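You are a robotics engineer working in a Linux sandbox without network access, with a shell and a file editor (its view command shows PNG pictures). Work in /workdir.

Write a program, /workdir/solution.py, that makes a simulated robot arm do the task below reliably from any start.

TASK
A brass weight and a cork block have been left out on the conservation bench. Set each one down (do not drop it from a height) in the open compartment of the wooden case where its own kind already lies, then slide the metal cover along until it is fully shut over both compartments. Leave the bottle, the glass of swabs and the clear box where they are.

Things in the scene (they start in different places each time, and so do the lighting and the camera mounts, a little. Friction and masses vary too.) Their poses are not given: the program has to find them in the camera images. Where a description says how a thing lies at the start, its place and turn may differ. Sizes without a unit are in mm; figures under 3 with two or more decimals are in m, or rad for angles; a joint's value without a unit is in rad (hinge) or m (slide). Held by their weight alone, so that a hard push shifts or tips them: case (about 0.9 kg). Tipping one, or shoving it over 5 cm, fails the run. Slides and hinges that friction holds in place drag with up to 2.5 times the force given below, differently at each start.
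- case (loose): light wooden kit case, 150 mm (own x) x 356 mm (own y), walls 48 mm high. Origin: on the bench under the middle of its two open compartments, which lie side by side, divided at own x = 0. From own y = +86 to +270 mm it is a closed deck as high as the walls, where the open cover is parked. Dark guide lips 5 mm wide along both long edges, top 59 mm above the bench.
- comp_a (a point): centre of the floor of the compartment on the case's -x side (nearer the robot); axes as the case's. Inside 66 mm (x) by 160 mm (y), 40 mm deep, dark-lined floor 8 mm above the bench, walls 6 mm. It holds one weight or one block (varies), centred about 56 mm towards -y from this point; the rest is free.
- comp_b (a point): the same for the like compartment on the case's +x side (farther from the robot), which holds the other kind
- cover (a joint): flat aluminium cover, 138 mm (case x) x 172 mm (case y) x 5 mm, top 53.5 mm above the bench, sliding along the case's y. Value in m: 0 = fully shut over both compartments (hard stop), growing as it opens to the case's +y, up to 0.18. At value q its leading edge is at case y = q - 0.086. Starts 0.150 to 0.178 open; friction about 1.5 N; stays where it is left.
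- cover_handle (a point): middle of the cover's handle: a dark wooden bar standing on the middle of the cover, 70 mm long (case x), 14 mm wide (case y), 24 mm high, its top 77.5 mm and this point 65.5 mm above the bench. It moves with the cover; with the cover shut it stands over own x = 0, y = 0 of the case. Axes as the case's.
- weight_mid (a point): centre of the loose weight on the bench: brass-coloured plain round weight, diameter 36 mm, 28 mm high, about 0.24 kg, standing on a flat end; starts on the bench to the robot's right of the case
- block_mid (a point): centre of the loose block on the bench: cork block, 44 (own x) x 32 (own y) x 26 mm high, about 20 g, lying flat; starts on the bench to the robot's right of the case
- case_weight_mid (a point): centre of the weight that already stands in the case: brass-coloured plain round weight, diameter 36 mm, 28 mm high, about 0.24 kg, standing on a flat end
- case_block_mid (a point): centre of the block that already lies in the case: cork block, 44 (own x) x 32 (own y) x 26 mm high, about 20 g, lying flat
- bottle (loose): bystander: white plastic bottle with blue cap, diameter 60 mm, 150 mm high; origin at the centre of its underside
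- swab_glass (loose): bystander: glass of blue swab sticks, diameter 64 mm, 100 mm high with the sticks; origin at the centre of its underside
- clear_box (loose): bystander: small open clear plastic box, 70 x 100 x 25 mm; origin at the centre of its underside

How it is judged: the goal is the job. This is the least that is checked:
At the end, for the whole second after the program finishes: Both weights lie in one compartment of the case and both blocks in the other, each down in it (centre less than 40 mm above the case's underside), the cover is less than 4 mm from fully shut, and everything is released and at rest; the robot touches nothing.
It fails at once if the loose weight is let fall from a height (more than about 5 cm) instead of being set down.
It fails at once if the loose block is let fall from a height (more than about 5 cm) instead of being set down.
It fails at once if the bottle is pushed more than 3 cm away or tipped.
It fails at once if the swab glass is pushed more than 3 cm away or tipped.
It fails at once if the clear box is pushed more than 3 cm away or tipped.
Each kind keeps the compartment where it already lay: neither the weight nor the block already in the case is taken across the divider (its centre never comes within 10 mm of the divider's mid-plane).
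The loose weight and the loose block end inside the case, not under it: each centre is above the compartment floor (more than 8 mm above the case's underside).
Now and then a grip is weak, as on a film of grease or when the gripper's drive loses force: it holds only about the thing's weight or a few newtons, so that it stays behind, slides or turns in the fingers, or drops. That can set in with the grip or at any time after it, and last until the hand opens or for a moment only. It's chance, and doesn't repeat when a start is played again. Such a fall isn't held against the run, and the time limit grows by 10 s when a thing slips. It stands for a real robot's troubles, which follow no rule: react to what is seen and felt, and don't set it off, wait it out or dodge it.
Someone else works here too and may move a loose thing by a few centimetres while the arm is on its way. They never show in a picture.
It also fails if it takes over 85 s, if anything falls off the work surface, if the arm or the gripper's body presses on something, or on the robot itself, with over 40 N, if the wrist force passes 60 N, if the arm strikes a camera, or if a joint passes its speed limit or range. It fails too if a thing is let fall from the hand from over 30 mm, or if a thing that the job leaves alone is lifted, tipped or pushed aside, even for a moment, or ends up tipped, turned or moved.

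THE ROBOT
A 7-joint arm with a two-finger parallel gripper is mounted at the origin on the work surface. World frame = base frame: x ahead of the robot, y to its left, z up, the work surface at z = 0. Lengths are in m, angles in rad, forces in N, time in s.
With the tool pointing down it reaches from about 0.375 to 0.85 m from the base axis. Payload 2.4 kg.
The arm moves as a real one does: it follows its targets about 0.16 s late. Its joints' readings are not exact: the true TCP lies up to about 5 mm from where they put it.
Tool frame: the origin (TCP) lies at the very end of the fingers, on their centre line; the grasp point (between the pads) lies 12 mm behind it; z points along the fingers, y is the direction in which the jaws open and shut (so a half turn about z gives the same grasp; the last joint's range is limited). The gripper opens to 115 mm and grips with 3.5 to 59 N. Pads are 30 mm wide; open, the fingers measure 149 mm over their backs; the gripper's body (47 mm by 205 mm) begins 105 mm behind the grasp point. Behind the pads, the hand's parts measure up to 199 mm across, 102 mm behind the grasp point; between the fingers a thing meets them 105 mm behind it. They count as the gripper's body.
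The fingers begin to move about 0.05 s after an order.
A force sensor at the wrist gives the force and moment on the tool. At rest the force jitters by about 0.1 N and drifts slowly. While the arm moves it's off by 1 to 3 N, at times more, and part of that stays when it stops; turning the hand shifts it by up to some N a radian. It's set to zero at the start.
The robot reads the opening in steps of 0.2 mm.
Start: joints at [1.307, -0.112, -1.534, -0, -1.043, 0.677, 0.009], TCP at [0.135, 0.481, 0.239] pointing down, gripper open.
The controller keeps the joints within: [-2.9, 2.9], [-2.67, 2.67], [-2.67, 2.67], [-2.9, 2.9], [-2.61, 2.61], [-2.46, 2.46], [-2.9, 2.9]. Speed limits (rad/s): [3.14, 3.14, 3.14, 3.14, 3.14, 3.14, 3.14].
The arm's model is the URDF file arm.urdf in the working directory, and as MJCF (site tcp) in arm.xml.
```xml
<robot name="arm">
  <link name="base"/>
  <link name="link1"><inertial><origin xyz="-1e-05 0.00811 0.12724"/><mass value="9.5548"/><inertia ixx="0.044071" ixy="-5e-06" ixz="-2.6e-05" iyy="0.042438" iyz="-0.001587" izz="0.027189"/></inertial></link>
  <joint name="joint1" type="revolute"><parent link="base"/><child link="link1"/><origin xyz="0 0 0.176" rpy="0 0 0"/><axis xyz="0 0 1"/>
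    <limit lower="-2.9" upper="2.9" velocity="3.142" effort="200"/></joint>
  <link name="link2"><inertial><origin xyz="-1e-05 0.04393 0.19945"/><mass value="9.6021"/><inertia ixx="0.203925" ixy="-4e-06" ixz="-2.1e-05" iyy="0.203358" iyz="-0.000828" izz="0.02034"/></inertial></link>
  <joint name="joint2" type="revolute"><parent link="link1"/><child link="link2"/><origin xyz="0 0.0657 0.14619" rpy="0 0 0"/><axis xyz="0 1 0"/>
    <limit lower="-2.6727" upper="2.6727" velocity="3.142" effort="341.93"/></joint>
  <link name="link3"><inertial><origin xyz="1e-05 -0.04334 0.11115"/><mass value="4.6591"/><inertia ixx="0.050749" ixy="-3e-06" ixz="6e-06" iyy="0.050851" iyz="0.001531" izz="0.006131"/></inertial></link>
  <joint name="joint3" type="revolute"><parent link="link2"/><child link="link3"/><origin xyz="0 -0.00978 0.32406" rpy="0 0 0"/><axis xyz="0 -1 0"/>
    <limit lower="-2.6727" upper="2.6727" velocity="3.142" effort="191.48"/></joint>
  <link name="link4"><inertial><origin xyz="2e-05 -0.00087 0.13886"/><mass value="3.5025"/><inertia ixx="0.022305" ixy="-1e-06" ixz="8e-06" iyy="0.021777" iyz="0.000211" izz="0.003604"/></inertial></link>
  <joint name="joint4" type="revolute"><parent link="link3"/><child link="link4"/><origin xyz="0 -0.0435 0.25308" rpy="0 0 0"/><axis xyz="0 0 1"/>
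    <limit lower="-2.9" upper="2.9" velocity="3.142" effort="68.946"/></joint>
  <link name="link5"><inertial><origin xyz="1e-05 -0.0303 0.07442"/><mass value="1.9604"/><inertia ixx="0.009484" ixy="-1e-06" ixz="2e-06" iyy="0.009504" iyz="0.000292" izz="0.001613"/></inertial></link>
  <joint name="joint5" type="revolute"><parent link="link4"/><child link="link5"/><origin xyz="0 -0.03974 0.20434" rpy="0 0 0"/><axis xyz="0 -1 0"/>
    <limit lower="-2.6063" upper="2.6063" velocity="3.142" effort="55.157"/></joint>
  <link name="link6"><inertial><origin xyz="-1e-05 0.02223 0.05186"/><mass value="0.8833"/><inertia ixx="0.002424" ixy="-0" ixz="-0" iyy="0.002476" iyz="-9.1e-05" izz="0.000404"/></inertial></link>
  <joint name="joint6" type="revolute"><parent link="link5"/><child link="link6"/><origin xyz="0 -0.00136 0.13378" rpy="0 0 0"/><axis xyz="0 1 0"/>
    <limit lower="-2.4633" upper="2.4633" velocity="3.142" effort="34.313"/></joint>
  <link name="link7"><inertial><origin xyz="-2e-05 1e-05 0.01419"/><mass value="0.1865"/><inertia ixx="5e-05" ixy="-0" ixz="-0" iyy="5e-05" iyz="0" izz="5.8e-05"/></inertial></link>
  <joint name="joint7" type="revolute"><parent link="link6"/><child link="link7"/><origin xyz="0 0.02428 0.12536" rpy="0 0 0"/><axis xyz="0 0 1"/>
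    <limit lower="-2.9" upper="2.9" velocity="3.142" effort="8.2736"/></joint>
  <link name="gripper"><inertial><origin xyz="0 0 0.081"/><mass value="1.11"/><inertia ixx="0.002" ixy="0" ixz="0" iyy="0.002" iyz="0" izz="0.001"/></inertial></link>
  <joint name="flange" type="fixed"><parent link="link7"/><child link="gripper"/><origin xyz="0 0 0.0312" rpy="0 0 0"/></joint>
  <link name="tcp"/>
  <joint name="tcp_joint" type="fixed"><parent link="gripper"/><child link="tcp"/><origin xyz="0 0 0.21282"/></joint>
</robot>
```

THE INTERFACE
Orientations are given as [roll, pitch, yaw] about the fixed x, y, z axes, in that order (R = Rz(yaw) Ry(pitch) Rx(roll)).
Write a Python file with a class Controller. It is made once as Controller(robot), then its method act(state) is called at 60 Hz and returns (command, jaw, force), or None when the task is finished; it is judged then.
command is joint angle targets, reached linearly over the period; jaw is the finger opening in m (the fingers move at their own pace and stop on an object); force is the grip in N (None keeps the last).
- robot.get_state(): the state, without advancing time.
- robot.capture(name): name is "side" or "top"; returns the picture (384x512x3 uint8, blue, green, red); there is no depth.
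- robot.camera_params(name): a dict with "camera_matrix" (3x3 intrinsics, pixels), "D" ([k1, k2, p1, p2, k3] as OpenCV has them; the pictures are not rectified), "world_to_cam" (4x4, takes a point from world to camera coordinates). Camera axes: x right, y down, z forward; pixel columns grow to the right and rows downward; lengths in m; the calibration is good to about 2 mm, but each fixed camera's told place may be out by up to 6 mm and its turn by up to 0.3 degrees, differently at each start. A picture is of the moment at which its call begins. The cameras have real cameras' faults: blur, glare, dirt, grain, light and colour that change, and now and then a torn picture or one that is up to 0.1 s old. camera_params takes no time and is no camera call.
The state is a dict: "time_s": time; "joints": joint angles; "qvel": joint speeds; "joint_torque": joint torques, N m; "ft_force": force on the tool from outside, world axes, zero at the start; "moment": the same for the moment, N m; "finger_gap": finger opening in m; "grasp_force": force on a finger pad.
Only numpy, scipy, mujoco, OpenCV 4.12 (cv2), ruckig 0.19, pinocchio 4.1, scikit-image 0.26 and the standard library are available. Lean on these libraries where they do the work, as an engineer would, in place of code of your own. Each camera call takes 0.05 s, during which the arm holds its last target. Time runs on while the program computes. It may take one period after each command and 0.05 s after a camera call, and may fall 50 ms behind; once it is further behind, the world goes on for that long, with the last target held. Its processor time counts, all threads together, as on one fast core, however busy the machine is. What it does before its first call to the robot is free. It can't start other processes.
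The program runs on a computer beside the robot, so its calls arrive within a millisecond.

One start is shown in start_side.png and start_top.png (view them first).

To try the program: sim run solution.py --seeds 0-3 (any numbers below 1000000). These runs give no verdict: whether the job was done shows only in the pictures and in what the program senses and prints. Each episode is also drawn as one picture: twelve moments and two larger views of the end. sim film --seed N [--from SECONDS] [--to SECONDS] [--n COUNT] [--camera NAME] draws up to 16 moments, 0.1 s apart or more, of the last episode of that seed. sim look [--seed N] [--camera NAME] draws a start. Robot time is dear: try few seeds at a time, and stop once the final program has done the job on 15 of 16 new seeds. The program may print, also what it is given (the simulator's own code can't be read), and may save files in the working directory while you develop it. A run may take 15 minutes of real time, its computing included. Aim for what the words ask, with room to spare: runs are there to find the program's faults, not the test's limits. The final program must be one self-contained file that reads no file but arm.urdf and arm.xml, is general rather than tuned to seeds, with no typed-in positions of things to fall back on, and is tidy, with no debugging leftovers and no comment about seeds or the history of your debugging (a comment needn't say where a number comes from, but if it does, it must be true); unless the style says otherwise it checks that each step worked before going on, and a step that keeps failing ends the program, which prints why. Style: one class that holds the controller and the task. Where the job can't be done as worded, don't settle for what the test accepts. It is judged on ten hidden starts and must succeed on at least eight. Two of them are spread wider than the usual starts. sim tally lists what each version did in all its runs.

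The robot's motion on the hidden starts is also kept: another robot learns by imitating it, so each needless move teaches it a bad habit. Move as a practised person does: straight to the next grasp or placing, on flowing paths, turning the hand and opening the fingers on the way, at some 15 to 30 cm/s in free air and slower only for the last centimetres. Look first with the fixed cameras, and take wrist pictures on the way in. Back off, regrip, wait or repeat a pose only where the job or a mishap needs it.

```bash
cd /workdir; ls -la; cat arm.xml; sim --help; nproc
```

View /workdir/start_side.png

View /workdir/start_top.png

```text
total 688
drwxr-xr-x  3 agent agent   4096 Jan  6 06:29 .
drwxr-xr-x 23 root  root    4096 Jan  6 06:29 ..
-rw-r--r--  1 agent agent   3492 Jan  1  1970 arm.urdf
-rw-r--r--  1 agent agent   2429 Jan  1  1970 arm.xml
drwxr-xr-x  2 agent agent   4096 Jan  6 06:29 pics
-rw-r--r--  1 agent agent 383064 Jan  1  1970 start_side.png
-rw-r--r--  1 agent agent 295773 Jan  1  1970 start_top.png
<mujoco model="arm">
  <compiler angle="radian" eulerseq="XYZ"/>
  <worldbody>
    <body name="link1" pos="0 0 0.176" euler="0 0 0">
      <joint name="joint1" axis="0 0 1" range="-2.9 2.9" armature="3.41"/>
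      <inertial pos="-1e-05 0.00811 0.12724" mass="9.5548" fullinertia="0.044071 0.042438 0.027189 -5e-06 -2.6e-05 -0.001587"/>
      <body name="link2" pos="0 0.0657 0.14619" euler="0 0 0">
        <joint name="joint2" axis="0 1 0" range="-2.6727 2.6727" armature="8.64"/>
        <inertial pos="-1e-05 0.04393 0.19945" mass="9.6021" fullinertia="0.203925 0.203358 0.02034 -4e-06 -2.1e-05 -0.000828"/>
        <body name="link3" pos="0 -0.00978 0.32406" euler="0 0 0">
          <joint name="joint3" axis="0 -1 0" range="-2.6727 2.6727" armature="3.05"/>
          <inertial pos="1e-05 -0.04334 0.11115" mass="4.6591" fullinertia="0.050749 0.050851 0.006131 -3e-06 6e-06 0.001531"/>
          <body name="link4" pos="0 -0.0435 0.25308" euler="0 0 0">
            <joint name="joint4" axis="0 0 1" range="-2.9 2.9" armature="0.569"/>
            <inertial pos="2e-05 -0.00087 0.13886" mass="3.5025" fullinertia="0.022305 0.021777 0.003604 -1e-06 8e-06 0.000211"/>
            <body name="link5" pos="0 -0.03974 0.20434" euler="0 0 0">
              <joint name="joint5" axis="0 -1 0" range="-2.6063 2.6063" armature="0.381"/>
              <inertial pos="1e-05 -0.0303 0.07442" mass="1.9604" fullinertia="0.009484 0.009504 0.001613 -1e-06 2e-06 0.000292"/>
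              <body name="link6" pos="0 -0.00136 0.13378" euler="0 0 0">
                <joint name="joint6" axis="0 1 0" range="-2.4633 2.4633" armature="0.202"/>
                <inertial pos="-1e-05 0.02223 0.05186" mass="0.8833" fullinertia="0.002424 0.002476 0.000404 -0 -0 -9.1e-05"/>
                <body name="link7" pos="0 0.02428 0.12536" euler="0 0 0">
                  <joint name="joint7" axis="0 0 1" range="-2.9 2.9" armature="0.0206"/>
                  <inertial pos="-2e-05 1e-05 0.01419" mass="0.1865" fullinertia="5e-05 5e-05 5.8e-05 -0 -0 0"/>
                  <body name="gripper" pos="0 0 0.0312" euler="0 0 0">
                    <inertial pos="0 0 0.081" mass="1.11" diaginertia="0.002 0.002 0.001"/>
                    <site name="tcp" pos="0 0 0.21282"/>
                  </body>
                </body>
              </body>
            </body>
          </body>
        </body>
      </body>
    </body>
  </worldbody>
</mujoco>usage: sim [-h] {run,look,film,tally} ...

positional arguments:
  {run,look,film,tally}

options:
  -h, --help            show this help message and exit
4
```

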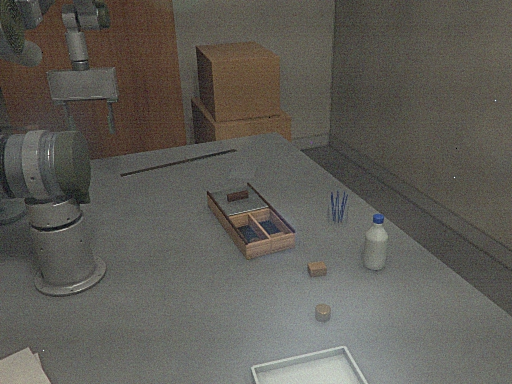

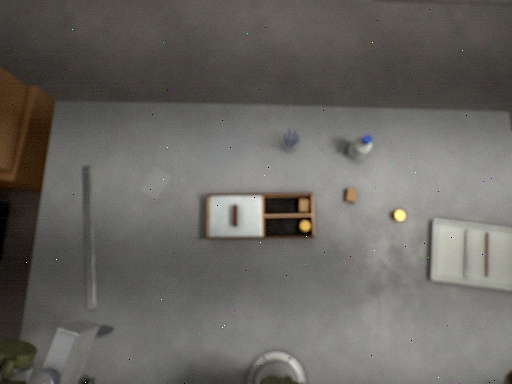

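```bash
cd /workdir; for c in run look film tally; do sim $c --help; done; ls pics; python3 -c "import cv2,sys,mujoco;print(cv2.__version__,sys.version,mujoco.__version__)"; python3 -c "import matplotlib"; sim tally
```

```bash
cd /workdir; time sim look --seed 1; ls -la pics
```

```text
usage: sim run [-h] [--seeds SEEDS] [--film] program

positional arguments:
  program

options:
  -h, --help     show this help message and exit
  --seeds SEEDS
  --film
usage: sim look [-h] [--seed SEED] [--camera CAMERA]

options:
  -h, --help       show this help message and exit
  --seed SEED
  --camera CAMERA
usage: sim film [-h] [--seed SEED] [--from START] [--to STOP] [--n N]
                [--camera CAMERA]

options:
  -h, --help       show this help message and exit
  --seed SEED
  --from START
  --to STOP
  --n N
  --camera CAMERA
usage: sim tally [-h] [program]

positional arguments:
  program

options:
  -h, --help  show this help message and exit
4.12.0 3.13.15 (main, Aug  5 2026, 12:25:43) [GCC 15.3.0] 3.10.0
no runs yet
Traceback (most recent call last):
  File "<string>", line 1, in <module>
    import matplotlib
ModuleNotFoundError: No module named 'matplotlib'
```

```text
picture: /workdir/pics/look_1.png
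total 292
drwxr-xr-x 2 agent agent   4096 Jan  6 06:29 .
drwxr-xr-x 3 agent agent   4096 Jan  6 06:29 ..
-rw-r--r-- 1 agent agent 290434 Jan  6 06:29 look_1.png

real	0m1.536s
user	0m0.027s
sys	0m0.004s
```

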